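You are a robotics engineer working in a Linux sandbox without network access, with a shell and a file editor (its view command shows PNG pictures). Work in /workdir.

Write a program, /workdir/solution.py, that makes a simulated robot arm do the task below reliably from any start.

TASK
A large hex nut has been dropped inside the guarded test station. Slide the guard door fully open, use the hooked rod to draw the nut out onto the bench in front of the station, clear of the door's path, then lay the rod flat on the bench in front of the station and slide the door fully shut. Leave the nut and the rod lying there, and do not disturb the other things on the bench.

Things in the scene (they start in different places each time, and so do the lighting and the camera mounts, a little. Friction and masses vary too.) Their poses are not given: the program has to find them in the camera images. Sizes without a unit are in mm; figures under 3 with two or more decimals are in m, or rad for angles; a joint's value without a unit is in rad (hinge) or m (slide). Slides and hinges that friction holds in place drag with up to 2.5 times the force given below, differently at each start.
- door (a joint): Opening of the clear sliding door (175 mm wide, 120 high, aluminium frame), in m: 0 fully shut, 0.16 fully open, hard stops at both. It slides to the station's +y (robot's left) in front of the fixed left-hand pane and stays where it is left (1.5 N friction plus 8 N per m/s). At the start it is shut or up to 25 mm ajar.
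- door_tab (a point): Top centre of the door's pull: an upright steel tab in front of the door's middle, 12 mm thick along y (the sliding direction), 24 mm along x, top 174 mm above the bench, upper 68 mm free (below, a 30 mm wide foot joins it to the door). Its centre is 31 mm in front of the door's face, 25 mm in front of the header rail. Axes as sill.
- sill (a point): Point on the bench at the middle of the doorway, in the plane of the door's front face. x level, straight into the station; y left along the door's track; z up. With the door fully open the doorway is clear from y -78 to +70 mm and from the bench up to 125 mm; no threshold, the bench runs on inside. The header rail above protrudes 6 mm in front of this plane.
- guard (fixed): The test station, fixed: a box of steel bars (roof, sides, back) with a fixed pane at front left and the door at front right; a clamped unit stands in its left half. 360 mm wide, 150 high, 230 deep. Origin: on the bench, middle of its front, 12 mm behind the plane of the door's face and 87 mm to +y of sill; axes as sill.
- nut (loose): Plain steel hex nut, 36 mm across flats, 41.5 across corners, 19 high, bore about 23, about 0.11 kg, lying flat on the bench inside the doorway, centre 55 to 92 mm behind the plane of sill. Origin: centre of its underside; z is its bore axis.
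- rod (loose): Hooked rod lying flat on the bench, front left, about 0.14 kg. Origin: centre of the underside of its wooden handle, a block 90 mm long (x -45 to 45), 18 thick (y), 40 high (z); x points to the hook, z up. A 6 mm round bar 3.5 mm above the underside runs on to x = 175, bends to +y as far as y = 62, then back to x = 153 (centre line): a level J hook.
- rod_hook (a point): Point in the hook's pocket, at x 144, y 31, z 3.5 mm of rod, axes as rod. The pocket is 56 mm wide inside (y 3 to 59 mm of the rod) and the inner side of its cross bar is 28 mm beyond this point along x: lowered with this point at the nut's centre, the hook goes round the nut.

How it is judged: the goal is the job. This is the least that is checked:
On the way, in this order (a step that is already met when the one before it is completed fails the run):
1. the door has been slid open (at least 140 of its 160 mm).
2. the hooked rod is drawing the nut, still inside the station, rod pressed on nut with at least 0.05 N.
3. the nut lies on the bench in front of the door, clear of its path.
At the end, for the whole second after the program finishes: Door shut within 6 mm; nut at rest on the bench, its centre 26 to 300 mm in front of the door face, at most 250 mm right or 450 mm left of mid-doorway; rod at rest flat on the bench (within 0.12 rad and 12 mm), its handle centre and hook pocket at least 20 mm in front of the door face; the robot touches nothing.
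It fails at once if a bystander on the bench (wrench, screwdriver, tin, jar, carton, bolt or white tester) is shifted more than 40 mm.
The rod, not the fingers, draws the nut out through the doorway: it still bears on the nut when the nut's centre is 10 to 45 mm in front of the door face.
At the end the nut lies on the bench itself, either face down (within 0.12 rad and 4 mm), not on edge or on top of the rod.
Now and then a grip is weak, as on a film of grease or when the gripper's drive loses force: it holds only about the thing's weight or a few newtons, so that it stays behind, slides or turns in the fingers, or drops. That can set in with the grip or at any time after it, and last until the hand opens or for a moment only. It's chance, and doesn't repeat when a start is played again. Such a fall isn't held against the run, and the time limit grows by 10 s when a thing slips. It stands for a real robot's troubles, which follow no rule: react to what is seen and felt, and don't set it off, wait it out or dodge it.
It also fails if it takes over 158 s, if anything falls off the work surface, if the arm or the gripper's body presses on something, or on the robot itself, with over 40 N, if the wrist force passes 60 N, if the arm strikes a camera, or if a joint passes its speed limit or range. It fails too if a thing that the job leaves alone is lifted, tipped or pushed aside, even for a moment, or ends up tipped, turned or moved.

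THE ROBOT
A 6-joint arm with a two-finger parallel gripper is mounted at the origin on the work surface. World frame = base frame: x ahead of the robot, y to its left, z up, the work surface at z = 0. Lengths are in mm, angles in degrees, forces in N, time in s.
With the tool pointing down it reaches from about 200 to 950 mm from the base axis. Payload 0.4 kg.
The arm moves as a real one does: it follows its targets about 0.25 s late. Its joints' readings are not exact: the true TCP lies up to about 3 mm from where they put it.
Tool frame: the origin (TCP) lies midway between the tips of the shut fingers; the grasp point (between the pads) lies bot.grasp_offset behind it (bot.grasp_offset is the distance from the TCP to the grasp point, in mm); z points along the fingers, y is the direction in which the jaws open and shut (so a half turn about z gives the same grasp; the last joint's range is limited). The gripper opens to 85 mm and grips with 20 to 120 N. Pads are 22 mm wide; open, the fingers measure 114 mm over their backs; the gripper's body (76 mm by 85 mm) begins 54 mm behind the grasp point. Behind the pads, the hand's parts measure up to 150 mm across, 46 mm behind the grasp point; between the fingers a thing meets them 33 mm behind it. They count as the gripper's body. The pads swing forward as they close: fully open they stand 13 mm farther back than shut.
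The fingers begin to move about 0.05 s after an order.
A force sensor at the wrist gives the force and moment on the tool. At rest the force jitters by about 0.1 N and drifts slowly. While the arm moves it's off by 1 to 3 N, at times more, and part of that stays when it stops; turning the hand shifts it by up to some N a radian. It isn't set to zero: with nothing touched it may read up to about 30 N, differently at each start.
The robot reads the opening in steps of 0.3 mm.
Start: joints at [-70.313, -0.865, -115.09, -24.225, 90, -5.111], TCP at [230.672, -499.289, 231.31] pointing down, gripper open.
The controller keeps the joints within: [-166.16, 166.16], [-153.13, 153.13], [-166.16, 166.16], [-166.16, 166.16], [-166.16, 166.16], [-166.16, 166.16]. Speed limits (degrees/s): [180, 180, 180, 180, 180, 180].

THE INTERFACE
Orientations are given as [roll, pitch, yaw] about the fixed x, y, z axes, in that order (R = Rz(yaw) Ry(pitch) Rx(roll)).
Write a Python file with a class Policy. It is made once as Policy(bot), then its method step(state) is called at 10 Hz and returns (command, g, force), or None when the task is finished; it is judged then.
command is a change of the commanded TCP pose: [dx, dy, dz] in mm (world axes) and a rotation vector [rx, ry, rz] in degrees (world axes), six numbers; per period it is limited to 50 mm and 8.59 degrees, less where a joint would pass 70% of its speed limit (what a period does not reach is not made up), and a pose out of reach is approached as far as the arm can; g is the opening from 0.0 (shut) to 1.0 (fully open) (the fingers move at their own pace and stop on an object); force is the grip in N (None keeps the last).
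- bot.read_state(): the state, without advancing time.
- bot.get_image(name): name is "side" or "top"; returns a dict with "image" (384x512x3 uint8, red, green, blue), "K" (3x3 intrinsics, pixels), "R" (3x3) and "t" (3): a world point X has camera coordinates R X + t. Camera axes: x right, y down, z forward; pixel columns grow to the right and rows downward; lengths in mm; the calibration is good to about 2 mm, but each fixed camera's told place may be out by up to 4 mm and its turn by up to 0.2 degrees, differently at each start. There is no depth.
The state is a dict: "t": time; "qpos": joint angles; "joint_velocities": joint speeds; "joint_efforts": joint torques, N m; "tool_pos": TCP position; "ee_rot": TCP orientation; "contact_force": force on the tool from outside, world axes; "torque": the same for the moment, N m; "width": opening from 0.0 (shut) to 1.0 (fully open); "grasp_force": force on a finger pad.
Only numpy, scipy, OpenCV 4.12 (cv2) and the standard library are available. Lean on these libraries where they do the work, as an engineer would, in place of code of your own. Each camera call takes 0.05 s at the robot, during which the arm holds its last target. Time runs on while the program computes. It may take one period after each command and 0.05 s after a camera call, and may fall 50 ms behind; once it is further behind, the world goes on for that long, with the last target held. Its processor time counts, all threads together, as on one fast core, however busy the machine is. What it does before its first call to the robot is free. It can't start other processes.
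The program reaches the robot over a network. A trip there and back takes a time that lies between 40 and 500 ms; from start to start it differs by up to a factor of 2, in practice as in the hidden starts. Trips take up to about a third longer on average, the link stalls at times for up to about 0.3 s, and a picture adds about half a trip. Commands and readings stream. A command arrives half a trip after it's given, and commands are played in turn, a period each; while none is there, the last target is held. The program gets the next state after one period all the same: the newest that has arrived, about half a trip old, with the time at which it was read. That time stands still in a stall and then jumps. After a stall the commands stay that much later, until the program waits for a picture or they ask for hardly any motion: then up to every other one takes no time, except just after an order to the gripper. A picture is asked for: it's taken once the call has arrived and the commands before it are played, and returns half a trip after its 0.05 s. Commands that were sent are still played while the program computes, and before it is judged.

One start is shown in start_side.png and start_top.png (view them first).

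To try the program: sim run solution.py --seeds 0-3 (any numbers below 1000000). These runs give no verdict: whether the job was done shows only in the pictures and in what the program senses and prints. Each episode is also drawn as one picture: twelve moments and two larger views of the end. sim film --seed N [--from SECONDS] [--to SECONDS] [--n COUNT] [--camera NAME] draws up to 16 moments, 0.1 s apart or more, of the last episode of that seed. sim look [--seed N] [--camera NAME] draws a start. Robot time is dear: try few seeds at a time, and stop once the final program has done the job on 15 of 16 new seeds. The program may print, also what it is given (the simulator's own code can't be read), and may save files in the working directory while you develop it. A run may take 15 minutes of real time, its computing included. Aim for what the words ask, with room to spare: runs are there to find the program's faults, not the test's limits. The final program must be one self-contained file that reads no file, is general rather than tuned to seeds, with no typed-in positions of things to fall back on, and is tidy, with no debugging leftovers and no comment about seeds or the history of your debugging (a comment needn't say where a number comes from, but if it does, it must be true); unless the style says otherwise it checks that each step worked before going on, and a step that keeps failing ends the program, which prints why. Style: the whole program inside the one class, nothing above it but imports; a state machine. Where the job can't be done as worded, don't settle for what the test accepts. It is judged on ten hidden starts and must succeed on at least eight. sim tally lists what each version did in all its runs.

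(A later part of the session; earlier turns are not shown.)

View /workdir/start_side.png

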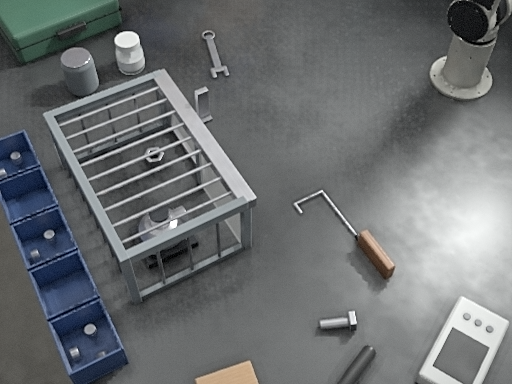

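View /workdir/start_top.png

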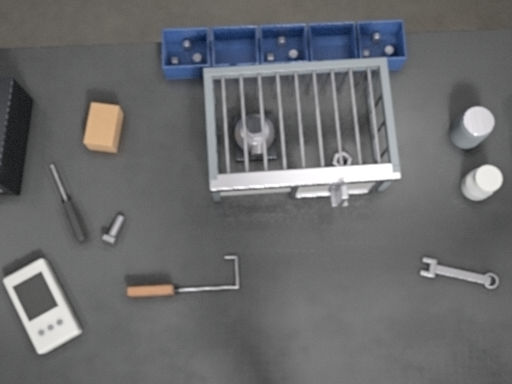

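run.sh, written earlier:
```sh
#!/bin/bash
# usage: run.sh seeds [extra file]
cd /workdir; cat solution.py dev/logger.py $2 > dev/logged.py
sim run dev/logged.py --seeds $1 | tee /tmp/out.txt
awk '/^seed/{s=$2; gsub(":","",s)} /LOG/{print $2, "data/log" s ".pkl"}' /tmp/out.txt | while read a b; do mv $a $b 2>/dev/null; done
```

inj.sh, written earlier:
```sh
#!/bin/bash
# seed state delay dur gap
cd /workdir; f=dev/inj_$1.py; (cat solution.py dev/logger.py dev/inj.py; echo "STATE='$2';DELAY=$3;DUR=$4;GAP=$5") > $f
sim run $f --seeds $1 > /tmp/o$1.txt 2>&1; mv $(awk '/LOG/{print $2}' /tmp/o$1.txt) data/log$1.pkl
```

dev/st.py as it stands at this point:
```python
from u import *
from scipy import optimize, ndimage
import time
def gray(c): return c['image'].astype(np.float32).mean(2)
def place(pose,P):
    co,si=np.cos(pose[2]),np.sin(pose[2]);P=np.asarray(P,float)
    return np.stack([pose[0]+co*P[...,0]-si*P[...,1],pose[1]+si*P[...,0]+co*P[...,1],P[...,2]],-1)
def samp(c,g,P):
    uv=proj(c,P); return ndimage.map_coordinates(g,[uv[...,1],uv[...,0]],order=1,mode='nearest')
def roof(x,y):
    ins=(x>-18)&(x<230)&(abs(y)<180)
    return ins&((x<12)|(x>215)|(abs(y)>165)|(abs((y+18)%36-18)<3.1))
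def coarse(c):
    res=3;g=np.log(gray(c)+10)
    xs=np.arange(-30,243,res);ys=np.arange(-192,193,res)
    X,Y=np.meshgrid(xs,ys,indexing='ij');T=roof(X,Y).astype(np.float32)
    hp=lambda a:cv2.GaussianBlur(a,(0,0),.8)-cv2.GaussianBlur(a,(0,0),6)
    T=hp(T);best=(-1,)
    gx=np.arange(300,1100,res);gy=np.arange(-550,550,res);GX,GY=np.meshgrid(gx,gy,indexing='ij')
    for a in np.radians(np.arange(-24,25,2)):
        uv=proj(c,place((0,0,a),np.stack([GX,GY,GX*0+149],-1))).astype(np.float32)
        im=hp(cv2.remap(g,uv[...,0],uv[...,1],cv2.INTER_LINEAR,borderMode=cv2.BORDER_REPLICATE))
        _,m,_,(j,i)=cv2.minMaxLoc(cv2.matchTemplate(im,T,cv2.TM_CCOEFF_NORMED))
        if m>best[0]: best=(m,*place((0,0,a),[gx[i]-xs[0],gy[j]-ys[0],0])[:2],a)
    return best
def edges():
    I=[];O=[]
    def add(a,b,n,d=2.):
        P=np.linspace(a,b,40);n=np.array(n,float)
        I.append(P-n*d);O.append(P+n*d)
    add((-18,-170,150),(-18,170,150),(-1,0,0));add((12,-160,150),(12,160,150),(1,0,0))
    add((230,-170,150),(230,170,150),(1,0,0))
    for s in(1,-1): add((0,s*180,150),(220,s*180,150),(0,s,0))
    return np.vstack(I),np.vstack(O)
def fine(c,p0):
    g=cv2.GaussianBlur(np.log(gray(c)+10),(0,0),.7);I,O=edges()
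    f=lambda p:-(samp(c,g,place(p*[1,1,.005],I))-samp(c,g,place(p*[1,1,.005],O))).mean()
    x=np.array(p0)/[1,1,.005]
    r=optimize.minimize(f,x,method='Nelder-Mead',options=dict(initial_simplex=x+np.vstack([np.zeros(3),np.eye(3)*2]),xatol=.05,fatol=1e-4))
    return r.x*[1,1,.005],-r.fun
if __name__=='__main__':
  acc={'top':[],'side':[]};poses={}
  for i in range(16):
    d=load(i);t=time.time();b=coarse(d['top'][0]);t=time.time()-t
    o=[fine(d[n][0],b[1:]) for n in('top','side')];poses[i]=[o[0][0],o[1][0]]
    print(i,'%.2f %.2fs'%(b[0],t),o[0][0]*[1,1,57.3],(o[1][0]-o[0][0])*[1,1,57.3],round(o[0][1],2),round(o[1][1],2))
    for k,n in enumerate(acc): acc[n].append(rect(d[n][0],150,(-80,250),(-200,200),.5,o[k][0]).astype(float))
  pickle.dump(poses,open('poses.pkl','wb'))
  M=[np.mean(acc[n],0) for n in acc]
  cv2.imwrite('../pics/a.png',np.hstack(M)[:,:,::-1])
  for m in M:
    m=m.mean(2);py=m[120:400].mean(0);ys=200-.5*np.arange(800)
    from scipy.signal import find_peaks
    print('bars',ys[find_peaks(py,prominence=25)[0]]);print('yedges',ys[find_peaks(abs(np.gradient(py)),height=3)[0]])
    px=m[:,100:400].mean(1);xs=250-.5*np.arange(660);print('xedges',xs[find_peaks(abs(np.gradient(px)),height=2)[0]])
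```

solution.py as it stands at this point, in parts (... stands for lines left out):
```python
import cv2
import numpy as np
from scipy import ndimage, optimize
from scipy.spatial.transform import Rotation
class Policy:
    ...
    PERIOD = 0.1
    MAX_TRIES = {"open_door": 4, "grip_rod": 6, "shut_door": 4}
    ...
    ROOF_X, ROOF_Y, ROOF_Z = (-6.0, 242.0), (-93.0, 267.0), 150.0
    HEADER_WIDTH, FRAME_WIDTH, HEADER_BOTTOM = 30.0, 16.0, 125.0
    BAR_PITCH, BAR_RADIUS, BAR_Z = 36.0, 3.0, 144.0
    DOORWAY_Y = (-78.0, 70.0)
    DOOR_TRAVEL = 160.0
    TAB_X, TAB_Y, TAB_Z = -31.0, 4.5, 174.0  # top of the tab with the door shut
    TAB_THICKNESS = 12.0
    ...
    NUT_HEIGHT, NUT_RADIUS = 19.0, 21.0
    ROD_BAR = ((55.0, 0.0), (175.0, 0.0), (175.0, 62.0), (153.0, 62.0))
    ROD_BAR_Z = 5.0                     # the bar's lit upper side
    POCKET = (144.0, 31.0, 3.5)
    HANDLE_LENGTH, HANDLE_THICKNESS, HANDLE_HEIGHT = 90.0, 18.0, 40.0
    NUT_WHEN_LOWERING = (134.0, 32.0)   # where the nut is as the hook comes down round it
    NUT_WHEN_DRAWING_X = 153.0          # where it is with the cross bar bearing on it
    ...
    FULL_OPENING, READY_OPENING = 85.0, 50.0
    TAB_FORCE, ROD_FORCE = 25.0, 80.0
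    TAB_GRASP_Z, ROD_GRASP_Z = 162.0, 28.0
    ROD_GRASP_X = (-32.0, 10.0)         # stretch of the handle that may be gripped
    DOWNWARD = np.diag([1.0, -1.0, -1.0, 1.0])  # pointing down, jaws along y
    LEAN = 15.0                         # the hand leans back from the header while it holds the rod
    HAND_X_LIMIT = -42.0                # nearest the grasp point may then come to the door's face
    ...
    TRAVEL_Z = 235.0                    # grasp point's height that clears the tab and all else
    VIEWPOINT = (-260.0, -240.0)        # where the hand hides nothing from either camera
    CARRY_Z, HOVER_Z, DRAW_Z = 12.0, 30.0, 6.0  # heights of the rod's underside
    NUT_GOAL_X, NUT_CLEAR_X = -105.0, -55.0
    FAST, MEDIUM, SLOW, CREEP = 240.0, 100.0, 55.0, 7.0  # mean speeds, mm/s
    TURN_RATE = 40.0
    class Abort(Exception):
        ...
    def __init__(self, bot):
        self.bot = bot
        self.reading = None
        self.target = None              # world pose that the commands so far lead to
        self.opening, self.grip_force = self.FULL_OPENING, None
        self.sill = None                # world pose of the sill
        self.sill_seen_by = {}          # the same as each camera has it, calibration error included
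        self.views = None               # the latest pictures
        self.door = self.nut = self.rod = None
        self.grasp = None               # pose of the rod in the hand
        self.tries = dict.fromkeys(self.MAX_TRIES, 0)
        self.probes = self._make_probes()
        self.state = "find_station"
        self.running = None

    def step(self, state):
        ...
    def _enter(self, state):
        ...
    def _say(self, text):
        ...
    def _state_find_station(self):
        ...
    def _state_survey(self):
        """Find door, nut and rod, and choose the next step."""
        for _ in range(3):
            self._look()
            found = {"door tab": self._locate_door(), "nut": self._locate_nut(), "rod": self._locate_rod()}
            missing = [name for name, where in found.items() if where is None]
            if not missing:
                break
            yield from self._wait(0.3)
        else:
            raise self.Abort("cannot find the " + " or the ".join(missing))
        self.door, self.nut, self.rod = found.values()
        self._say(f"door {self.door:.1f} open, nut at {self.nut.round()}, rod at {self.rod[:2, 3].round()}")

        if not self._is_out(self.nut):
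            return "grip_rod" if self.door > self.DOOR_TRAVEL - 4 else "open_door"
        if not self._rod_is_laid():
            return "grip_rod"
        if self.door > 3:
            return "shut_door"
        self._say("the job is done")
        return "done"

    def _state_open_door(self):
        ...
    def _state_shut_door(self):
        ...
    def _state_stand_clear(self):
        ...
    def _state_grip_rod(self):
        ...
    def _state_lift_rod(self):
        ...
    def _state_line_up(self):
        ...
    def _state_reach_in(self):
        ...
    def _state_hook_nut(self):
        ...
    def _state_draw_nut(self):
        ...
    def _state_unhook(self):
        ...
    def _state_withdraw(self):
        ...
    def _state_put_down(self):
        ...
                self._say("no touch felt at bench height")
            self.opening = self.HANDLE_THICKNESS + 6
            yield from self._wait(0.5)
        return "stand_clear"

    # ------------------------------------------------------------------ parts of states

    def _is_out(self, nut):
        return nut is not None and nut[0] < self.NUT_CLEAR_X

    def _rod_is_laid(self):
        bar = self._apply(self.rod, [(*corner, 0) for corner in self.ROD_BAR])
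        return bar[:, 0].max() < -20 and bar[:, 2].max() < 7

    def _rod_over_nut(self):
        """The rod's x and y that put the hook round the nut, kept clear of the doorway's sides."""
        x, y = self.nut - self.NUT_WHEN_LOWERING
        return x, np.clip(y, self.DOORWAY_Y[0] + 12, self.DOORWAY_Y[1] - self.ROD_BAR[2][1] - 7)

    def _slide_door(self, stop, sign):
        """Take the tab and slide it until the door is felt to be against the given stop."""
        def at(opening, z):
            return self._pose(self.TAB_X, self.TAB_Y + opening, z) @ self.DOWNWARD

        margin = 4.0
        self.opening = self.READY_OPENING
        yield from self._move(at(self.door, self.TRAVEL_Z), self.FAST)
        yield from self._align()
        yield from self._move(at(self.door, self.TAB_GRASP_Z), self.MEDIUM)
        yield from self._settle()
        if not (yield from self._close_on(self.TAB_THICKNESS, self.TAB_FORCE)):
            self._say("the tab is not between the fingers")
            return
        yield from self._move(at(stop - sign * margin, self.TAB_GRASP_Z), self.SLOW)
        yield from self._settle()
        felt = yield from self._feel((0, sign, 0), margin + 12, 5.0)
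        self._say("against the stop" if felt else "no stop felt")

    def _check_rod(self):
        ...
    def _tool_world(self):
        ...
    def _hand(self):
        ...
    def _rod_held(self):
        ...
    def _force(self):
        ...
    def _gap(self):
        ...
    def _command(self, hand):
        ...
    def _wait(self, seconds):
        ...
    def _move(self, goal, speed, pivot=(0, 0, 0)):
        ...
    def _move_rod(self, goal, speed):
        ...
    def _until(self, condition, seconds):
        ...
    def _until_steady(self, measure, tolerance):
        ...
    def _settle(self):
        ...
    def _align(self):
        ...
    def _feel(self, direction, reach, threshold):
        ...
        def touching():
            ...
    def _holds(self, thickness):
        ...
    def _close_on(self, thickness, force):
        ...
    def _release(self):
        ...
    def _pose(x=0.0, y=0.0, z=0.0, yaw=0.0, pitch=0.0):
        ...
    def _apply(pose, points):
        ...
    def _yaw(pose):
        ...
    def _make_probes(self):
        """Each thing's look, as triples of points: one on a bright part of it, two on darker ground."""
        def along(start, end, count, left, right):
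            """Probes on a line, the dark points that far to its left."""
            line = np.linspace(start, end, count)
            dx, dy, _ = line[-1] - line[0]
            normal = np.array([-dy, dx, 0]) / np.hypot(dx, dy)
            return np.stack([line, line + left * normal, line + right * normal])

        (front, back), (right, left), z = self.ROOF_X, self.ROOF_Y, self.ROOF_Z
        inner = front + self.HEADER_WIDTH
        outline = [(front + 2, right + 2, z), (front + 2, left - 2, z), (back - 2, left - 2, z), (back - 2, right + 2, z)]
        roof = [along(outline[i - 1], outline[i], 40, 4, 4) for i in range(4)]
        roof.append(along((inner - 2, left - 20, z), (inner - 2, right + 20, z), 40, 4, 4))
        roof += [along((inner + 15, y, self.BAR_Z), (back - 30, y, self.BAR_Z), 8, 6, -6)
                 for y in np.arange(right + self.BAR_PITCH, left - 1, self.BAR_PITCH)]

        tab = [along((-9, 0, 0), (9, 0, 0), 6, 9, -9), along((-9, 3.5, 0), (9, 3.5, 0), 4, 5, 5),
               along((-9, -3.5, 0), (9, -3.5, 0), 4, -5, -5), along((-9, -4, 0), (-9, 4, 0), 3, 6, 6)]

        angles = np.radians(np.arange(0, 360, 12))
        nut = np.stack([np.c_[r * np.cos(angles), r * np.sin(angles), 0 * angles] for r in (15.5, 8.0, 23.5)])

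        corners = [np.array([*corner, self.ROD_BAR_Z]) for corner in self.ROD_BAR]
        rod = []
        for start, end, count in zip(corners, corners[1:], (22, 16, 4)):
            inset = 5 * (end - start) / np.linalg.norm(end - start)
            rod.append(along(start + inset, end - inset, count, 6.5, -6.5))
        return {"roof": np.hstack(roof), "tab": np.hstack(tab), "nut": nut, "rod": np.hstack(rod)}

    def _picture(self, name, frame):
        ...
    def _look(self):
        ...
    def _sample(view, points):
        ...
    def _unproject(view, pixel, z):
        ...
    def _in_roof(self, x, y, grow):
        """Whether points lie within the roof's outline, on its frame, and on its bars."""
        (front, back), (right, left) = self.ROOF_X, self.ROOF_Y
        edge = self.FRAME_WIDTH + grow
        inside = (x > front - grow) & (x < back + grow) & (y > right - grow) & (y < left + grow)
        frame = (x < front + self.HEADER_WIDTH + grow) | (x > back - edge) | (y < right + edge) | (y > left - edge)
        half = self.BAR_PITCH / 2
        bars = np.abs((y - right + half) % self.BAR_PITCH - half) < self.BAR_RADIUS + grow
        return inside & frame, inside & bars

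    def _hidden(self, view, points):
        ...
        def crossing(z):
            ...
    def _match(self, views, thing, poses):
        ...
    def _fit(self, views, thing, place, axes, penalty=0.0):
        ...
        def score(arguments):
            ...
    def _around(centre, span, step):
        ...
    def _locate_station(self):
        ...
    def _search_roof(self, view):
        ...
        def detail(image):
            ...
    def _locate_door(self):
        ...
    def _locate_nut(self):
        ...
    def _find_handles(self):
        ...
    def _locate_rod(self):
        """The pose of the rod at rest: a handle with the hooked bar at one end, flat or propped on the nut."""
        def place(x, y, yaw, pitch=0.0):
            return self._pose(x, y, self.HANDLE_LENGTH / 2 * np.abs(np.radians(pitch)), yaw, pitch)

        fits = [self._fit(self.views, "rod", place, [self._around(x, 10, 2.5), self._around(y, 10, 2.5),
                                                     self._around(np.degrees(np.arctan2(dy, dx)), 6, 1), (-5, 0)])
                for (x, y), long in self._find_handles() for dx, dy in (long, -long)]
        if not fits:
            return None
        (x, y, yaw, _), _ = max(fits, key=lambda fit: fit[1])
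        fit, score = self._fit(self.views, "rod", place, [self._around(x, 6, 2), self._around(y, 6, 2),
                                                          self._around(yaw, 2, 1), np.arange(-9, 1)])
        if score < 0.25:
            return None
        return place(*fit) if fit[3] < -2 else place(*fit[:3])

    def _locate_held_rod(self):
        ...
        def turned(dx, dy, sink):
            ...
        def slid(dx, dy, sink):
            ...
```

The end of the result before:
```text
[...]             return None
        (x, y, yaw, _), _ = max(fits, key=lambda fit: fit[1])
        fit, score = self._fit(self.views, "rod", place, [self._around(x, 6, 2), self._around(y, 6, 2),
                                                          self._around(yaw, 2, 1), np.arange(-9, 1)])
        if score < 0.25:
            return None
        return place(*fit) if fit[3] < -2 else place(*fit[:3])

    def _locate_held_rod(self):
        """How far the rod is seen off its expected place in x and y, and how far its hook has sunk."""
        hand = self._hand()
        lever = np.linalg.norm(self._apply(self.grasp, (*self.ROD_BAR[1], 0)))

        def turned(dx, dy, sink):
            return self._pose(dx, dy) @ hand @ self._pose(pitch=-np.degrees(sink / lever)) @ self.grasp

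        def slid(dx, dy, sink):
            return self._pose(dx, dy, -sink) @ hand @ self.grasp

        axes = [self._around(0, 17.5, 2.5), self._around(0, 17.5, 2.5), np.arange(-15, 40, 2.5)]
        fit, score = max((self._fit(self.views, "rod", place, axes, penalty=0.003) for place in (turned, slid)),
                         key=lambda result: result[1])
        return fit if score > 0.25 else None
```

```bash
cd /workdir; python3 - <<'E'
s=open('solution.py').read()
def R(a,b):
    global s
    assert s.count(a)==1,a
    s=s.replace(a,b)
R("fit[3] < -2 else","fit[3] < -3 else")
R('''"""Whether points lie within the roof's outline, on its frame, and on its bars."""''','''"""Whether points lie on the roof's frame, and whether on its bars, each grown by a margin."""''')
R('''"""Probes on a line, the dark points that far to its left."""''','''"""Probes on a line, with their two dark points at these distances to its left."""''')
R("def along(start, end, count, left, right):","def along(start, end, count, first, second):")
R("line + left * normal, line + right * normal","line + first * normal, line + second * normal")
R("""        outline = [(front + 2, right + 2, z), (front + 2, left - 2, z), (back - 2, left - 2, z), (back - 2, right + 2, z)]
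""","""        outline = [(front + 2, right + 2, z), (front + 2, left - 2, z),
                   (back - 2, left - 2, z), (back - 2, right + 2, z)]
""")
R("    def _rod_is_laid(self):\n","    def _rod_is_laid(self):\n        \"\"\"Whether the rod lies flat and clear of the door's path.\"\"\"\n")
open('solution.py','w').write(s)
E
cat > dev/relay.py <<'E'


_L = Policy
class Policy(_L):
    asked=False
    def _rod_is_laid(s):
        if not s.asked: s.asked=True; return False
        return super()._rod_is_laid()
E
dev/inj.sh 9 open_door 2.8 99 75 & dev/inj.sh 10 lift_rod 0 99 18.6 & dev/run.sh 11 dev/relay.py >/tmp/o11.txt & wait; cat /tmp/o9.txt /tmp/o10.txt /tmp/o11.txt | cut -c1-170
```

```text
seed 9: ran (109.79 s, 4.13 s of it while the program computed)
  peaks (forces smoothed over 0.04 s; joint_speed as a share of its limit): {'wrist_N': 19.75, 'joint_speed': 0.6}
  printed:
    LOG /workdir/data/log_1799223015153305728.pkl
      0.0 s  find_station: sill at (661, -111), turned 3.9
      0.0 s  survey: door 0.8 open, nut at [82. 22.], rod at [-210.  412.] {'roof': 0.56, 'tab': 0.6, 'nut': 0.7, 'rod': 0.73}
     12.0 s  open_door: INJECT
     17.8 s  open_door: no stop felt
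     20.6 s  survey: door 157.7 open, nut at [82. 22.], rod at [-210.  412.] {'roof': 0.56, 'tab': 0.6, 'nut': 0.7, 'rod': 0.73}
     32.1 s  lift_rod: fit [ 2.8 -2.7 12. ] 0.60
     32.1 s  lift_rod: fit [ 2.6 -0.5 11.5] 0.70
     32.1 s  lift_rod: the rod has slipped: its hook has sunk 12 mm
     37.2 s  put_down: no touch felt at bench height
     42.4 s  survey: door 157.7 open, nut at [82. 22.], rod at [-207.  412.] {'roof': 0.56, 'tab': 0.6, 'nut': 0.7, 'rod': 0.73}
     53.9 s  lift_rod: fit [ 2.1 -1.6  0.1] 0.74
     53.9 s  lift_rod: fit [ 2.  -1.7  0.3] 0.74
     60.2 s  line_up: fit [7.6 1.5 0.7] 0.69
     60.2 s  line_up: fit [7.  1.8 0. ] 0.69
     64.4 s  reach_in: fit [-0.2  0.  -0.5] 0.56
     64.4 s  reach_in: fit [-0.2  0.1 -1. ] 0.56
     73.0 s  hook_nut: fit [-0.7  0.  -1.4] 0.68
     73.0 s  hook_nut: fit [-0.6  0.2 -1.5] 0.68
     79.6 s  draw_nut: fit [ 0.5 -0.3  0.3] 0.42
     79.6 s  draw_nut: fit [ 0.4 -0.5  0.4] 0.42
     88.9 s  survey: door 158.1 open, nut at [-104.   13.], rod at [-220.  -33.] {'roof': 0.56, 'tab': 0.54, 'nut': 0.77, 'rod': 0.74}
    103.7 s  shut_door: against the stop
    106.7 s  survey: door 0.4 open, nut at [-104.   14.], rod at [-220.  -33.] {'roof': 0.56, 'tab': 0.59, 'nut': 0.81, 'rod': 0.74}
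    106.7 s  survey: the job is done {'roof': 0.56, 'tab': 0.59, 'nut': 0.81, 'rod': 0.74}
seed 9 drawn, picture: /workdir/pics/film_28_9.png
1 run
seed 10: ran (108.77 s, 4.03 s of it while the program computed)
  peaks (forces smoothed over 0.04 s; joint_speed as a share of its limit): {'wrist_N': 20.08, 'joint_speed': 0.55}
  printed:
    LOG /workdir/data/log_1799223015391718264.pkl
      0.0 s  find_station: sill at (649, -123), turned -4.8
      0.0 s  survey: door 15.0 open, nut at [ 74. -17.], rod at [-245.  424.] {'roof': 0.6, 'tab': 0.51, 'nut': 0.66, 'rod': 0.74}
     15.5 s  open_door: against the stop
     19.1 s  survey: door 159.7 open, nut at [ 75. -17.], rod at [-245.  424.] {'roof': 0.6, 'tab': 0.56, 'nut': 0.66, 'rod': 0.74}
     29.2 s  lift_rod: INJECT
     30.9 s  lift_rod: fit [ 0.6 -1.8 12.6] 0.63
     30.9 s  lift_rod: fit [-0.   0.1 11.1] 0.70
     30.9 s  lift_rod: the rod has slipped: its hook has sunk 11 mm
     36.0 s  put_down: no touch felt at bench height
     41.2 s  survey: door 159.7 open, nut at [ 75. -17.], rod at [-245.  425.] {'roof': 0.6, 'tab': 0.56, 'nut': 0.66, 'rod': 0.73}
     53.0 s  lift_rod: fit [ 0.2 -0.3  0.1] 0.75
     53.0 s  lift_rod: fit [ 0.2 -0.3  0.1] 0.75
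     59.8 s  line_up: fit [ 1.4  1.7 -1. ] 0.65
     59.8 s  line_up: fit [ 1.5  1.7 -0.7] 0.65
     64.0 s  reach_in: fit [-0.3  0.2 -1.5] 0.47
     64.0 s  reach_in: fit [-0.1  0.3 -1.3] 0.47
     72.4 s  hook_nut: fit [ 0.  -0.7 -1.4] 0.67
     72.4 s  hook_nut: fit [ 0.1 -0.1 -1.7] 0.67
     78.8 s  draw_nut: fit [ 1.1 -0.  -0.1] 0.51
     78.8 s  draw_nut: fit [ 1.1 -0.   0. ] 0.51
     87.8 s  survey: door 159.7 open, nut at [-104.  -14.], rod at [-220.  -72.] {'roof': 0.6, 'tab': 0.58, 'nut': 0.78, 'rod': 0.68}
    102.6 s  shut_door: against the stop
    105.6 s  survey: door 0.9 open, nut at [-104.  -14.], rod at [-220.  -72.] {'roof': 0.6, 'tab': 0.48, 'nut': 0.78, 'rod': 0.59}
    105.6 s  survey: the job is done {'roof': 0.6, 'tab': 0.48, 'nut': 0.78, 'rod': 0.59}
seed 10 drawn, picture: /workdir/pics/film_27_10.png
1 run
seed 11: ran (120.56 s, 3.99 s of it while the program computed)
  peaks (forces smoothed over 0.04 s; joint_speed as a share of its limit): {'wrist_N': 25.29, 'joint_speed': 0.55}
  printed:
    LOG /workdir/data/log_1799223015215658334.pkl
      0.0 s  find_station: sill at (610, -85), turned -6.4
      0.0 s  survey: door 17.1 open, nut at [61. 21.], rod at [-185.  360.] {'roof': 0.67, 'tab': 0.66, 'nut': 0.62, 'rod': 0.73}
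     17.5 s  open_door: against the stop
     21.3 s  survey: door 159.9 open, nut at [60. 23.], rod at [-185.  360.] {'roof': 0.67, 'tab': 0.62, 'nut': 0.63, 'rod': 0.73}
     34.0 s  lift_rod: fit [-0.1  0.1  0. ] 0.68
     34.0 s  lift_rod: fit [-0.1  0.   0.1] 0.68
     40.3 s  line_up: fit [-1.8 -1.4 -0. ] 0.67
     40.3 s  line_up: fit [-1.8 -1.3  0. ] 0.67
     45.3 s  reach_in: fit [-0.1 -0.   0.2] 0.54
     45.3 s  reach_in: fit [-0.1 -0.   0.2] 0.54
     54.5 s  hook_nut: fit [ 0.5 -0.7  0. ] 0.65
     54.5 s  hook_nut: fit [ 0.5 -0.6 -0. ] 0.65
     61.5 s  draw_nut: fit [-0.1  0.3 -0.1] 0.46
     61.5 s  draw_nut: fit [-0.   0.1  0.1] 0.46
     71.7 s  survey: door 160.0 open, nut at [-104.   19.], rod at [-220.  -32.] {'roof': 0.67, 'tab': 0.62, 'nut': 0.84, 'rod': 0.73}
     83.1 s  lift_rod: fit [-0.6 -1.4  0.1] 0.70
     83.1 s  lift_rod: fit [-0.6 -1.4  0. ] 0.70
     97.6 s  survey: door 160.0 open, nut at [-104.   19.], rod at [-236.   79.] {'roof': 0.67, 'tab': 0.62, 'nut': 0.84, 'rod': 0.63}
    113.4 s  shut_door: against the stop
    116.7 s  survey: door 0.4 open, nut at [-104.   19.], rod at [-236.   79.] {'roof': 0.67, 'tab': 0.71, 'nut': 0.84, 'rod': 0.76}
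    116.7 s  survey: the job is done {'roof': 0.67, 'tab': 0.71, 'nut': 0.84, 'rod': 0.76}
seed 11 drawn, picture: /workdir/pics/film_26_11.png
1 run
```

```bash
cd /workdir; python3 - <<'E'
s=open('solution.py').read()
def R(a,b):
    global s
    assert s.count(a)==1,a
    s=s.replace(a,b)
R('''return "grip_rod" if self.door > self.DOOR_TRAVEL - 4 else "open_door"''','''return "grip_rod" if self._door_is_at(self.DOOR_TRAVEL) else "open_door"''')
R("        if self.door > 3:\n","        if not self._door_is_at(0.0):\n")
R("        self.grasp = None  ","        self.stop_felt = False          # whether the door's last slide ended against a stop\n        self.grasp = None  ")
R("    def _is_out(self, nut):",'''    def _door_is_at(self, stop):
        """Whether the door is seen at a stop; sight alone has to be closer than sight and touch together."""
        return abs(self.door - stop) < (3.0 if self.stop_felt else 1.5)

    def _is_out(self, nut):''')
R("        margin = 4.0\n","        margin = 4.0\n        self.stop_felt = False\n")
R('''        felt = yield from self._feel((0, sign, 0), margin + 12, 5.0)
        self._say("against the stop" if felt else "no stop felt")''','''        self.stop_felt = yield from self._feel((0, sign, 0), margin + 12, 5.0)
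        self._say("against the stop" if self.stop_felt else "no stop felt")''')
open('solution.py','w').write(s)
E
awk 'length>120' solution.py; sim run solution.py --seeds 100-107 | tee /tmp/f1.txt
```

```text
seed 100: ran (91.12 s, 3.21 s of it while the program computed)
  peaks (forces smoothed over 0.04 s; joint_speed as a share of its limit): {'wrist_N': 23.93, 'joint_speed': 0.58}
  printed:
      0.0 s  find_station: sill at (642, -74), turned -6.2
      0.0 s  survey: door 16.3 open, nut at [91.  5.], rod at [-223.  312.]
     17.5 s  open_door: against the stop
     21.1 s  survey: door 159.8 open, nut at [91.  5.], rod at [-223.  312.]
     69.6 s  survey: door 159.5 open, nut at [-104.   12.], rod at [-220.  -49.]
     84.7 s  shut_door: against the stop
     87.7 s  survey: door 0.2 open, nut at [-104.   12.], rod at [-220.  -49.]
     87.7 s  survey: the job is done
seed 101: ran (85.98 s, 3.17 s of it while the program computed)
  peaks (forces smoothed over 0.04 s; joint_speed as a share of its limit): {'wrist_N': 18.58, 'joint_speed': 0.53}
  printed:
      0.0 s  find_station: sill at (660, -109), turned 1.3
      0.0 s  survey: door 11.8 open, nut at [67. 21.], rod at [-180.  376.]
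     16.5 s  open_door: against the stop
     20.0 s  survey: door 159.8 open, nut at [67. 21.], rod at [-181.  376.]
     65.8 s  survey: door 159.6 open, nut at [-104.   24.], rod at [-220.  -35.]
     79.6 s  shut_door: against the stop
     82.6 s  survey: door 0.2 open, nut at [-104.   23.], rod at [-220.  -36.]
     82.6 s  survey: the job is done
seed 102: ran (93.71 s, 2.94 s of it while the program computed)
  peaks (forces smoothed over 0.04 s; joint_speed as a share of its limit): {'wrist_N': 22.45, 'joint_speed': 0.57}
  printed:
      0.0 s  find_station: sill at (620, -77), turned -2.7
      0.0 s  survey: door 19.3 open, nut at [81. -2.], rod at [-164.  334.]
     17.4 s  open_door: against the stop
     21.1 s  survey: door 159.9 open, nut at [81. -2.], rod at [-164.  334.]
     71.6 s  survey: door 159.8 open, nut at [-104.    4.], rod at [-220.  -57.]
     86.8 s  shut_door: against the stop
     89.9 s  survey: door -0.4 open, nut at [-104.    4.], rod at [-220.  -57.]
     89.9 s  survey: the job is done
seed 103: ran (92.21 s, 3.22 s of it while the program computed)
  peaks (forces smoothed over 0.04 s; joint_speed as a share of its limit): {'wrist_N': 22.89, 'joint_speed': 0.52}
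  printed:
      0.0 s  find_station: sill at (636, -122), turned 5.0
      0.0 s  survey: door 11.3 open, nut at [ 87. -20.], rod at [-146.  421.]
     16.5 s  open_door: against the stop
     20.1 s  survey: door 159.5 open, nut at [ 87. -18.], rod at [-146.  421.]
     69.8 s  survey: door 159.5 open, nut at [-104.  -19.], rod at [-220.  -74.]
     85.8 s  shut_door: against the stop
     88.9 s  survey: door -0.1 open, nut at [-104.  -19.], rod at [-220.  -74.]
     88.9 s  survey: the job is done
seed 104: ran (89.88 s, 3.12 s of it while the program computed)
  peaks (forces smoothed over 0.04 s; joint_speed as a share of its limit): {'wrist_N': 23.28, 'joint_speed': 0.56}
  printed:
      0.0 s  find_station: sill at (638, -57), turned -5.1
      0.0 s  survey: door 18.9 open, nut at [69. 13.], rod at [-224.  349.]
     16.4 s  open_door: against the stop
     20.0 s  survey: door 159.6 open, nut at [69. 13.], rod at [-224.  348.]
     67.8 s  survey: door 159.7 open, nut at [-104.   17.], rod at [-219.  -42.]
     83.1 s  shut_door: against the stop
     86.3 s  survey: door -0.0 open, nut at [-104.   17.], rod at [-219.  -42.]
     86.3 s  survey: the job is done
seed 105: ran (88.74 s, 3.06 s of it while the program computed)
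  peaks (forces smoothed over 0.04 s; joint_speed as a share of its limit): {'wrist_N': 27.56, 'joint_speed': 0.56}
  printed:
      0.0 s  find_station: sill at (644, -16), turned -0.1
      0.0 s  survey: door 5.1 open, nut at [ 70. -14.], rod at [-191.  289.]
     16.4 s  open_door: against the stop
     19.9 s  survey: door 159.4 open, nut at [ 70. -14.], rod at [-191.  289.]
     67.0 s  survey: door 159.4 open, nut at [-103.  -10.], rod at [-220.  -68.]
     82.3 s  shut_door: against the stop
     85.3 s  survey: door 0.1 open, nut at [-104.  -10.], rod at [-219.  -68.]
     85.3 s  survey: the job is done
seed 106: ran (91.08 s, 3.08 s of it while the program computed)
  peaks (forces smoothed over 0.04 s; joint_speed as a share of its limit): {'wrist_N': 21.45, 'joint_speed': 0.54}
  printed:
      0.0 s  find_station: sill at (625, -37), turned 2.7
      0.0 s  survey: door 3.5 open, nut at [ 85. -23.], rod at [-158.  312.]
     17.3 s  open_door: against the stop
     20.9 s  survey: door 160.5 open, nut at [ 85. -23.], rod at [-158.  312.]
     69.6 s  survey: door 160.3 open, nut at [-104.  -21.], rod at [-219.  -78.]
     84.5 s  shut_door: against the stop
     87.7 s  survey: door 0.2 open, nut at [-104.  -20.], rod at [-219.  -79.]
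     87.7 s  survey: the job is done
seed 107: ran (111.74 s, 3.47 s of it while the program computed)
  peaks (forces smoothed over 0.04 s; joint_speed as a share of its limit): {'wrist_N': 17.18, 'joint_speed': 0.59}
  printed:
      0.0 s  find_station: sill at (649, -93), turned 3.3
      0.0 s  survey: door 1.6 open, nut at [ 73. -21.], rod at [-197.  409.]
     17.0 s  open_door: against the stop
     20.6 s  survey: door 159.9 open, nut at [ 73. -21.], rod at [-197.  409.]
     32.5 s  lift_rod: the rod has slipped: its hook has sunk 10 mm
     38.0 s  put_down: no touch felt at bench height
     43.2 s  survey: door 159.9 open, nut at [ 73. -21.], rod at [-196.  410.]
     91.6 s  survey: door 159.9 open, nut at [-104.  -21.], rod at [-221.  -77.]
    105.5 s  shut_door: against the stop
    108.5 s  survey: door 0.2 open, nut at [-104.  -21.], rod at [-220.  -78.]
    108.5 s  survey: the job is done
seed 100 drawn, picture: /workdir/pics/film_36_100.png
seed 101 drawn, picture: /workdir/pics/film_36_101.png
seed 102 drawn, picture: /workdir/pics/film_36_102.png
seed 103 drawn, picture: /workdir/pics/film_36_103.png
seed 104 drawn, picture: /workdir/pics/film_36_104.png
seed 105 drawn, picture: /workdir/pics/film_36_105.png
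seed 106 drawn, picture: /workdir/pics/film_36_106.png
seed 107 drawn, picture: /workdir/pics/film_36_107.png
8 run
```

```bash
cd /workdir; sim run solution.py --seeds 108-115 | tee /tmp/f2.txt
```

```text
seed 108: ran (89.81 s, 3.08 s of it while the program computed)
  peaks (forces smoothed over 0.04 s; joint_speed as a share of its limit): {'wrist_N': 22.1, 'joint_speed': 0.54}
  printed:
      0.0 s  find_station: sill at (651, -68), turned -2.1
      0.0 s  survey: door 10.9 open, nut at [ 64. -21.], rod at [-220.  353.]
     17.2 s  open_door: against the stop
     20.7 s  survey: door 159.4 open, nut at [ 65. -21.], rod at [-220.  353.]
     68.5 s  survey: door 159.4 open, nut at [-103.  -17.], rod at [-220.  -76.]
     83.3 s  shut_door: against the stop
     86.3 s  survey: door 0.5 open, nut at [-103.  -17.], rod at [-219.  -77.]
     86.3 s  survey: the job is done
seed 109: ran (95.25 s, 3.07 s of it while the program computed)
  peaks (forces smoothed over 0.04 s; joint_speed as a share of its limit): {'wrist_N': 24.3, 'joint_speed': 0.55}
  printed:
      0.0 s  find_station: sill at (636, -40), turned -2.4
      0.0 s  survey: door 17.2 open, nut at [ 78. -14.], rod at [-202.  350.]
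     17.9 s  open_door: against the stop
     21.6 s  survey: door 160.1 open, nut at [ 78. -15.], rod at [-202.  350.]
     72.4 s  survey: door 160.1 open, nut at [-104.  -10.], rod at [-220.  -69.]
     88.2 s  shut_door: against the stop
     91.4 s  survey: door 0.5 open, nut at [-104.  -10.], rod at [-220.  -69.]
     91.4 s  survey: the job is done
seed 110: ran (97.18 s, 3.02 s of it while the program computed)
  peaks (forces smoothed over 0.04 s; joint_speed as a share of its limit): {'wrist_N': 23.75, 'joint_speed': 0.58}
  printed:
      0.0 s  find_station: sill at (653, -92), turned 0.0
      0.0 s  survey: door 0.9 open, nut at [64. 18.], rod at [-231.  367.]
     19.5 s  open_door: no stop felt
     23.2 s  survey: door 160.1 open, nut at [64. 18.], rod at [-231.  367.]
     74.2 s  survey: door 160.1 open, nut at [-104.   22.], rod at [-220.  -38.]
     90.3 s  shut_door: against the stop
     93.4 s  survey: door -0.6 open, nut at [-104.   22.], rod at [-221.  -38.]
     93.4 s  survey: the job is done
seed 111: ran (119.56 s, 3.74 s of it while the program computed)
  peaks (forces smoothed over 0.04 s; joint_speed as a share of its limit): {'wrist_N': 20.97, 'joint_speed': 0.55}
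  printed:
      0.0 s  find_station: sill at (625, -137), turned 2.0
      0.0 s  survey: door 1.9 open, nut at [ 84. -19.], rod at [-177.  404.]
     17.9 s  open_door: against the stop
     21.6 s  survey: door 159.4 open, nut at [ 84. -19.], rod at [-178.  404.]
     34.7 s  lift_rod: the rod has slipped: its hook has sunk 12 mm
     40.6 s  put_down: no touch felt at bench height
     45.9 s  survey: door 159.4 open, nut at [ 83. -19.], rod at [-176.  405.]
     97.3 s  survey: door 159.4 open, nut at [-104.  -21.], rod at [-220.  -76.]
    112.5 s  shut_door: against the stop
    115.7 s  survey: door 0.5 open, nut at [-104.  -21.], rod at [-220.  -75.]
    115.7 s  survey: the job is done
seed 112: ran (90.14 s, 3.01 s of it while the program computed)
  peaks (forces smoothed over 0.04 s; joint_speed as a share of its limit): {'wrist_N': 30.11, 'joint_speed': 0.55}
  printed:
      0.0 s  find_station: sill at (610, -36), turned -6.6
      0.0 s  survey: door 24.4 open, nut at [59. -0.], rod at [-211.  316.]
     16.7 s  open_door: against the stop
     20.5 s  survey: door 159.8 open, nut at [59. -0.], rod at [-211.  316.]
     68.5 s  survey: door 159.8 open, nut at [-105.   -8.], rod at [-220.  -55.]
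     83.4 s  shut_door: against the stop
     86.6 s  survey: door 0.5 open, nut at [-104.   -8.], rod at [-220.  -55.]
     86.6 s  survey: the job is done
seed 113: ran (90.0 s, 2.93 s of it while the program computed)
  peaks (forces smoothed over 0.04 s; joint_speed as a share of its limit): {'wrist_N': 19.92, 'joint_speed': 0.58}
  printed:
      0.0 s  find_station: sill at (638, -48), turned 1.1
      0.0 s  survey: door 19.9 open, nut at [ 63. -10.], rod at [-165.  306.]
     17.5 s  open_door: against the stop
     21.1 s  survey: door 159.2 open, nut at [ 63. -10.], rod at [-165.  306.]
     68.9 s  survey: door 159.2 open, nut at [-105.   -7.], rod at [-220.  -66.]
     83.5 s  shut_door: against the stop
     86.5 s  survey: door -0.4 open, nut at [-105.   -7.], rod at [-221.  -65.]
     86.5 s  survey: the job is done
seed 114: ran (93.79 s, 3.08 s of it while the program computed)
  peaks (forces smoothed over 0.04 s; joint_speed as a share of its limit): {'wrist_N': 20.78, 'joint_speed': 0.57}
  printed:
      0.0 s  find_station: sill at (649, -140), turned 2.9
      0.0 s  survey: door 14.2 open, nut at [79. 10.], rod at [-168.  404.]
     17.2 s  open_door: against the stop
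     20.9 s  survey: door 160.3 open, nut at [79. 10.], rod at [-168.  404.]
     71.8 s  survey: door 160.5 open, nut at [-104.    8.], rod at [-220.  -45.]
     86.9 s  shut_door: against the stop
     90.0 s  survey: door 0.4 open, nut at [-104.    8.], rod at [-220.  -45.]
     90.0 s  survey: the job is done
seed 115: ran (90.62 s, 3.1 s of it while the program computed)
  peaks (forces smoothed over 0.04 s; joint_speed as a share of its limit): {'wrist_N': 17.92, 'joint_speed': 0.58}
  printed:
      0.0 s  find_station: sill at (653, -77), turned 4.4
      0.0 s  survey: door 11.8 open, nut at [ 56. -20.], rod at [-193.  369.]
     17.7 s  open_door: against the stop
     21.5 s  survey: door 160.1 open, nut at [ 56. -20.], rod at [-193.  369.]
     69.7 s  survey: door 160.1 open, nut at [-105.  -14.], rod at [-220.  -76.]
     84.0 s  shut_door: against the stop
     87.1 s  survey: door 0.3 open, nut at [-105.  -14.], rod at [-221.  -75.]
     87.1 s  survey: the job is done
seed 108 drawn, picture: /workdir/pics/film_44_108.png
seed 109 drawn, picture: /workdir/pics/film_44_109.png
seed 110 drawn, picture: /workdir/pics/film_44_110.png
seed 111 drawn, picture: /workdir/pics/film_44_111.png
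seed 112 drawn, picture: /workdir/pics/film_44_112.png
seed 113 drawn, picture: /workdir/pics/film_44_113.png
seed 114 drawn, picture: /workdir/pics/film_44_114.png
seed 115 drawn, picture: /workdir/pics/film_44_115.png
8 run
```

```bash
cd /workdir; python3 - <<'E'
import cv2,numpy as np,glob
A=[];B=[]
for s in range(100,116):
    im=cv2.imread(glob.glob(f'pics/film_*_{s}.png')[0])
    t=cv2.resize(im[675:,:600],(480,360),interpolation=cv2.INTER_AREA);cv2.putText(t,str(s),(420,350),0,.7,(0,255,255),2);A.append(t)
    B.append(cv2.resize(np.clip(cv2.absdiff(im[:225,:300],im[450:675,900:]).astype(int)*3,0,255).astype(np.uint8),(400,300)))
g=lambda L:np.vstack([np.hstack(L[i*4:i*4+4]) for i in range(4)])
cv2.imwrite('pics/a.png',g(A));cv2.imwrite('pics/b.png',g(B))
E
sim tally solution.py; sim tally | tail -30
```

View /workdir/pics/a.png

View /workdir/pics/b.png

```text
version 1, dev/cap.py: 16 runs, on seeds 0-15; peak wrist force 0 N, highest fall 0 mm, largest shift of a thing to be left alone 0 mm
version 2, dev/logged.py: 1 runs, on seeds 0; peak wrist force 16 N, highest fall 0 mm, largest shift of a thing to be left alone 0 mm
version 3, dev/logged.py: 4 runs, on seeds 1-4; peak wrist force 24 N, highest fall 0 mm, largest shift of a thing to be left alone 0 mm
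version 4, dev/inj_6.py: 1 runs, on seeds 6; peak wrist force 18 N, highest fall 16 mm, largest shift of a thing to be left alone 0 mm
version 5, dev/inj_5.py: 1 runs, on seeds 5; peak wrist force 26 N, highest fall 6 mm, largest shift of a thing to be left alone 0 mm
version 6, dev/inj_7.py: 1 runs, on seeds 7; peak wrist force 26 N, highest fall 10 mm, largest shift of a thing to be left alone 0 mm
version 7, dev/inj_8.py: 1 runs, on seeds 8; peak wrist force 20 N, highest fall 2 mm, largest shift of a thing to be left alone 0 mm
version 8, dev/inj_10.py: 1 runs, on seeds 10; peak wrist force 20 N, highest fall 0 mm, largest shift of a thing to be left alone 0 mm
version 9, dev/inj_9.py: 1 runs, on seeds 9; peak wrist force 20 N, highest fall 0 mm, largest shift of a thing to be left alone 0 mm
version 10, dev/logged.py: 1 runs, on seeds 11; peak wrist force 25 N, highest fall 0 mm, largest shift of a thing to be left alone 0 mm
version 11, solution.py as it stands: 16 runs, on seeds 100-115; peak wrist force 30 N, highest fall 0 mm, largest shift of a thing to be left alone 0 mm
version 1, dev/cap.py: 16 runs, on seeds 0-15; peak wrist force 0 N, highest fall 0 mm, largest shift of a thing to be left alone 0 mm
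version 2, dev/logged.py: 1 runs, on seeds 0; peak wrist force 16 N, highest fall 0 mm, largest shift of a thing to be left alone 0 mm
version 3, dev/logged.py: 4 runs, on seeds 1-4; peak wrist force 24 N, highest fall 0 mm, largest shift of a thing to be left alone 0 mm
version 4, dev/inj_6.py: 1 runs, on seeds 6; peak wrist force 18 N, highest fall 16 mm, largest shift of a thing to be left alone 0 mm
version 5, dev/inj_5.py: 1 runs, on seeds 5; peak wrist force 26 N, highest fall 6 mm, largest shift of a thing to be left alone 0 mm
version 6, dev/inj_7.py: 1 runs, on seeds 7; peak wrist force 26 N, highest fall 10 mm, largest shift of a thing to be left alone 0 mm
version 7, dev/inj_8.py: 1 runs, on seeds 8; peak wrist force 20 N, highest fall 2 mm, largest shift of a thing to be left alone 0 mm
version 8, dev/inj_10.py: 1 runs, on seeds 10; peak wrist force 20 N, highest fall 0 mm, largest shift of a thing to be left alone 0 mm
version 9, dev/inj_9.py: 1 runs, on seeds 9; peak wrist force 20 N, highest fall 0 mm, largest shift of a thing to be left alone 0 mm
version 10, dev/logged.py: 1 runs, on seeds 11; peak wrist force 25 N, highest fall 0 mm, largest shift of a thing to be left alone 0 mm
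version 11, solution.py as it stands: 16 runs, on seeds 100-115; peak wrist force 30 N, highest fall 0 mm, largest shift of a thing to be left alone 0 mm
```

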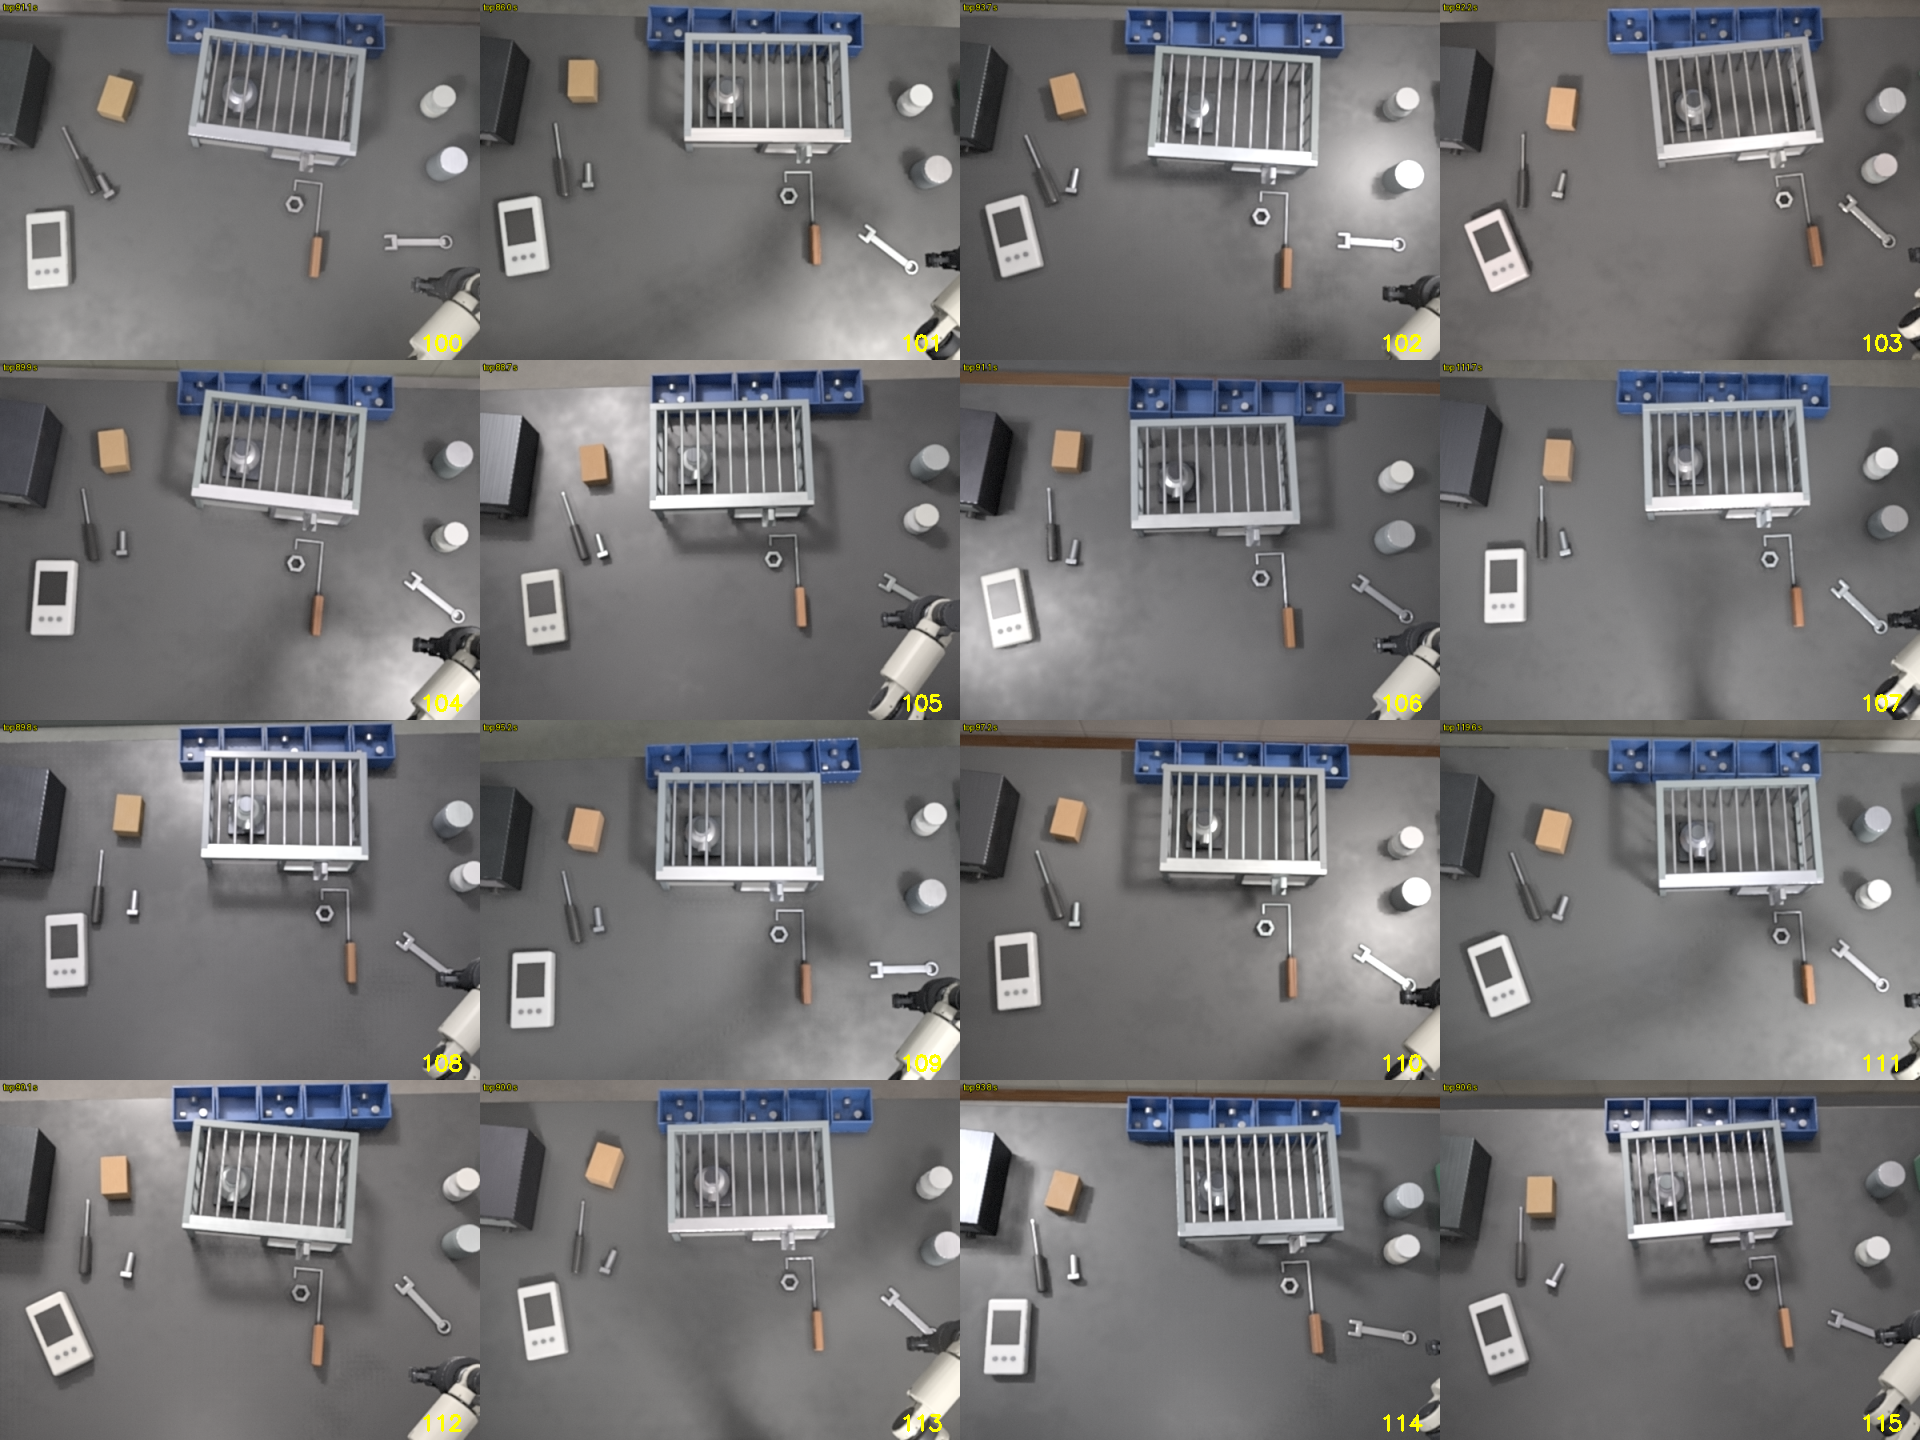

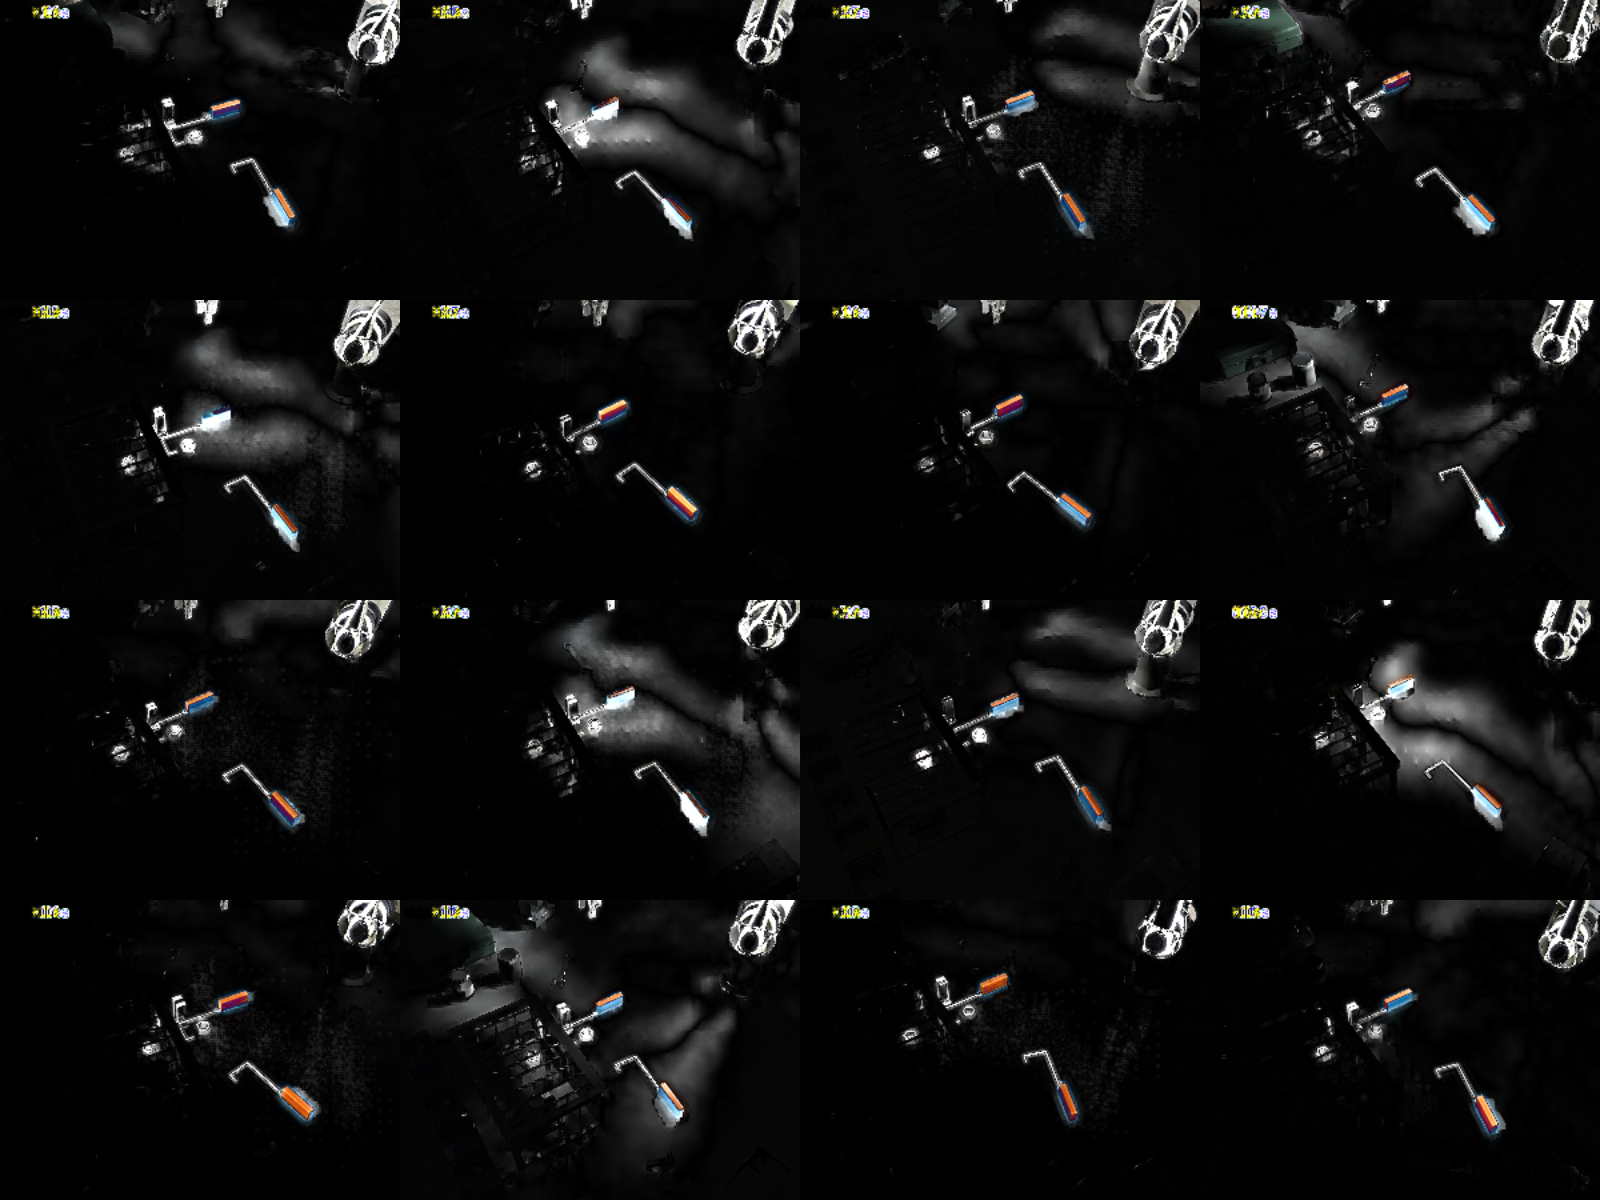

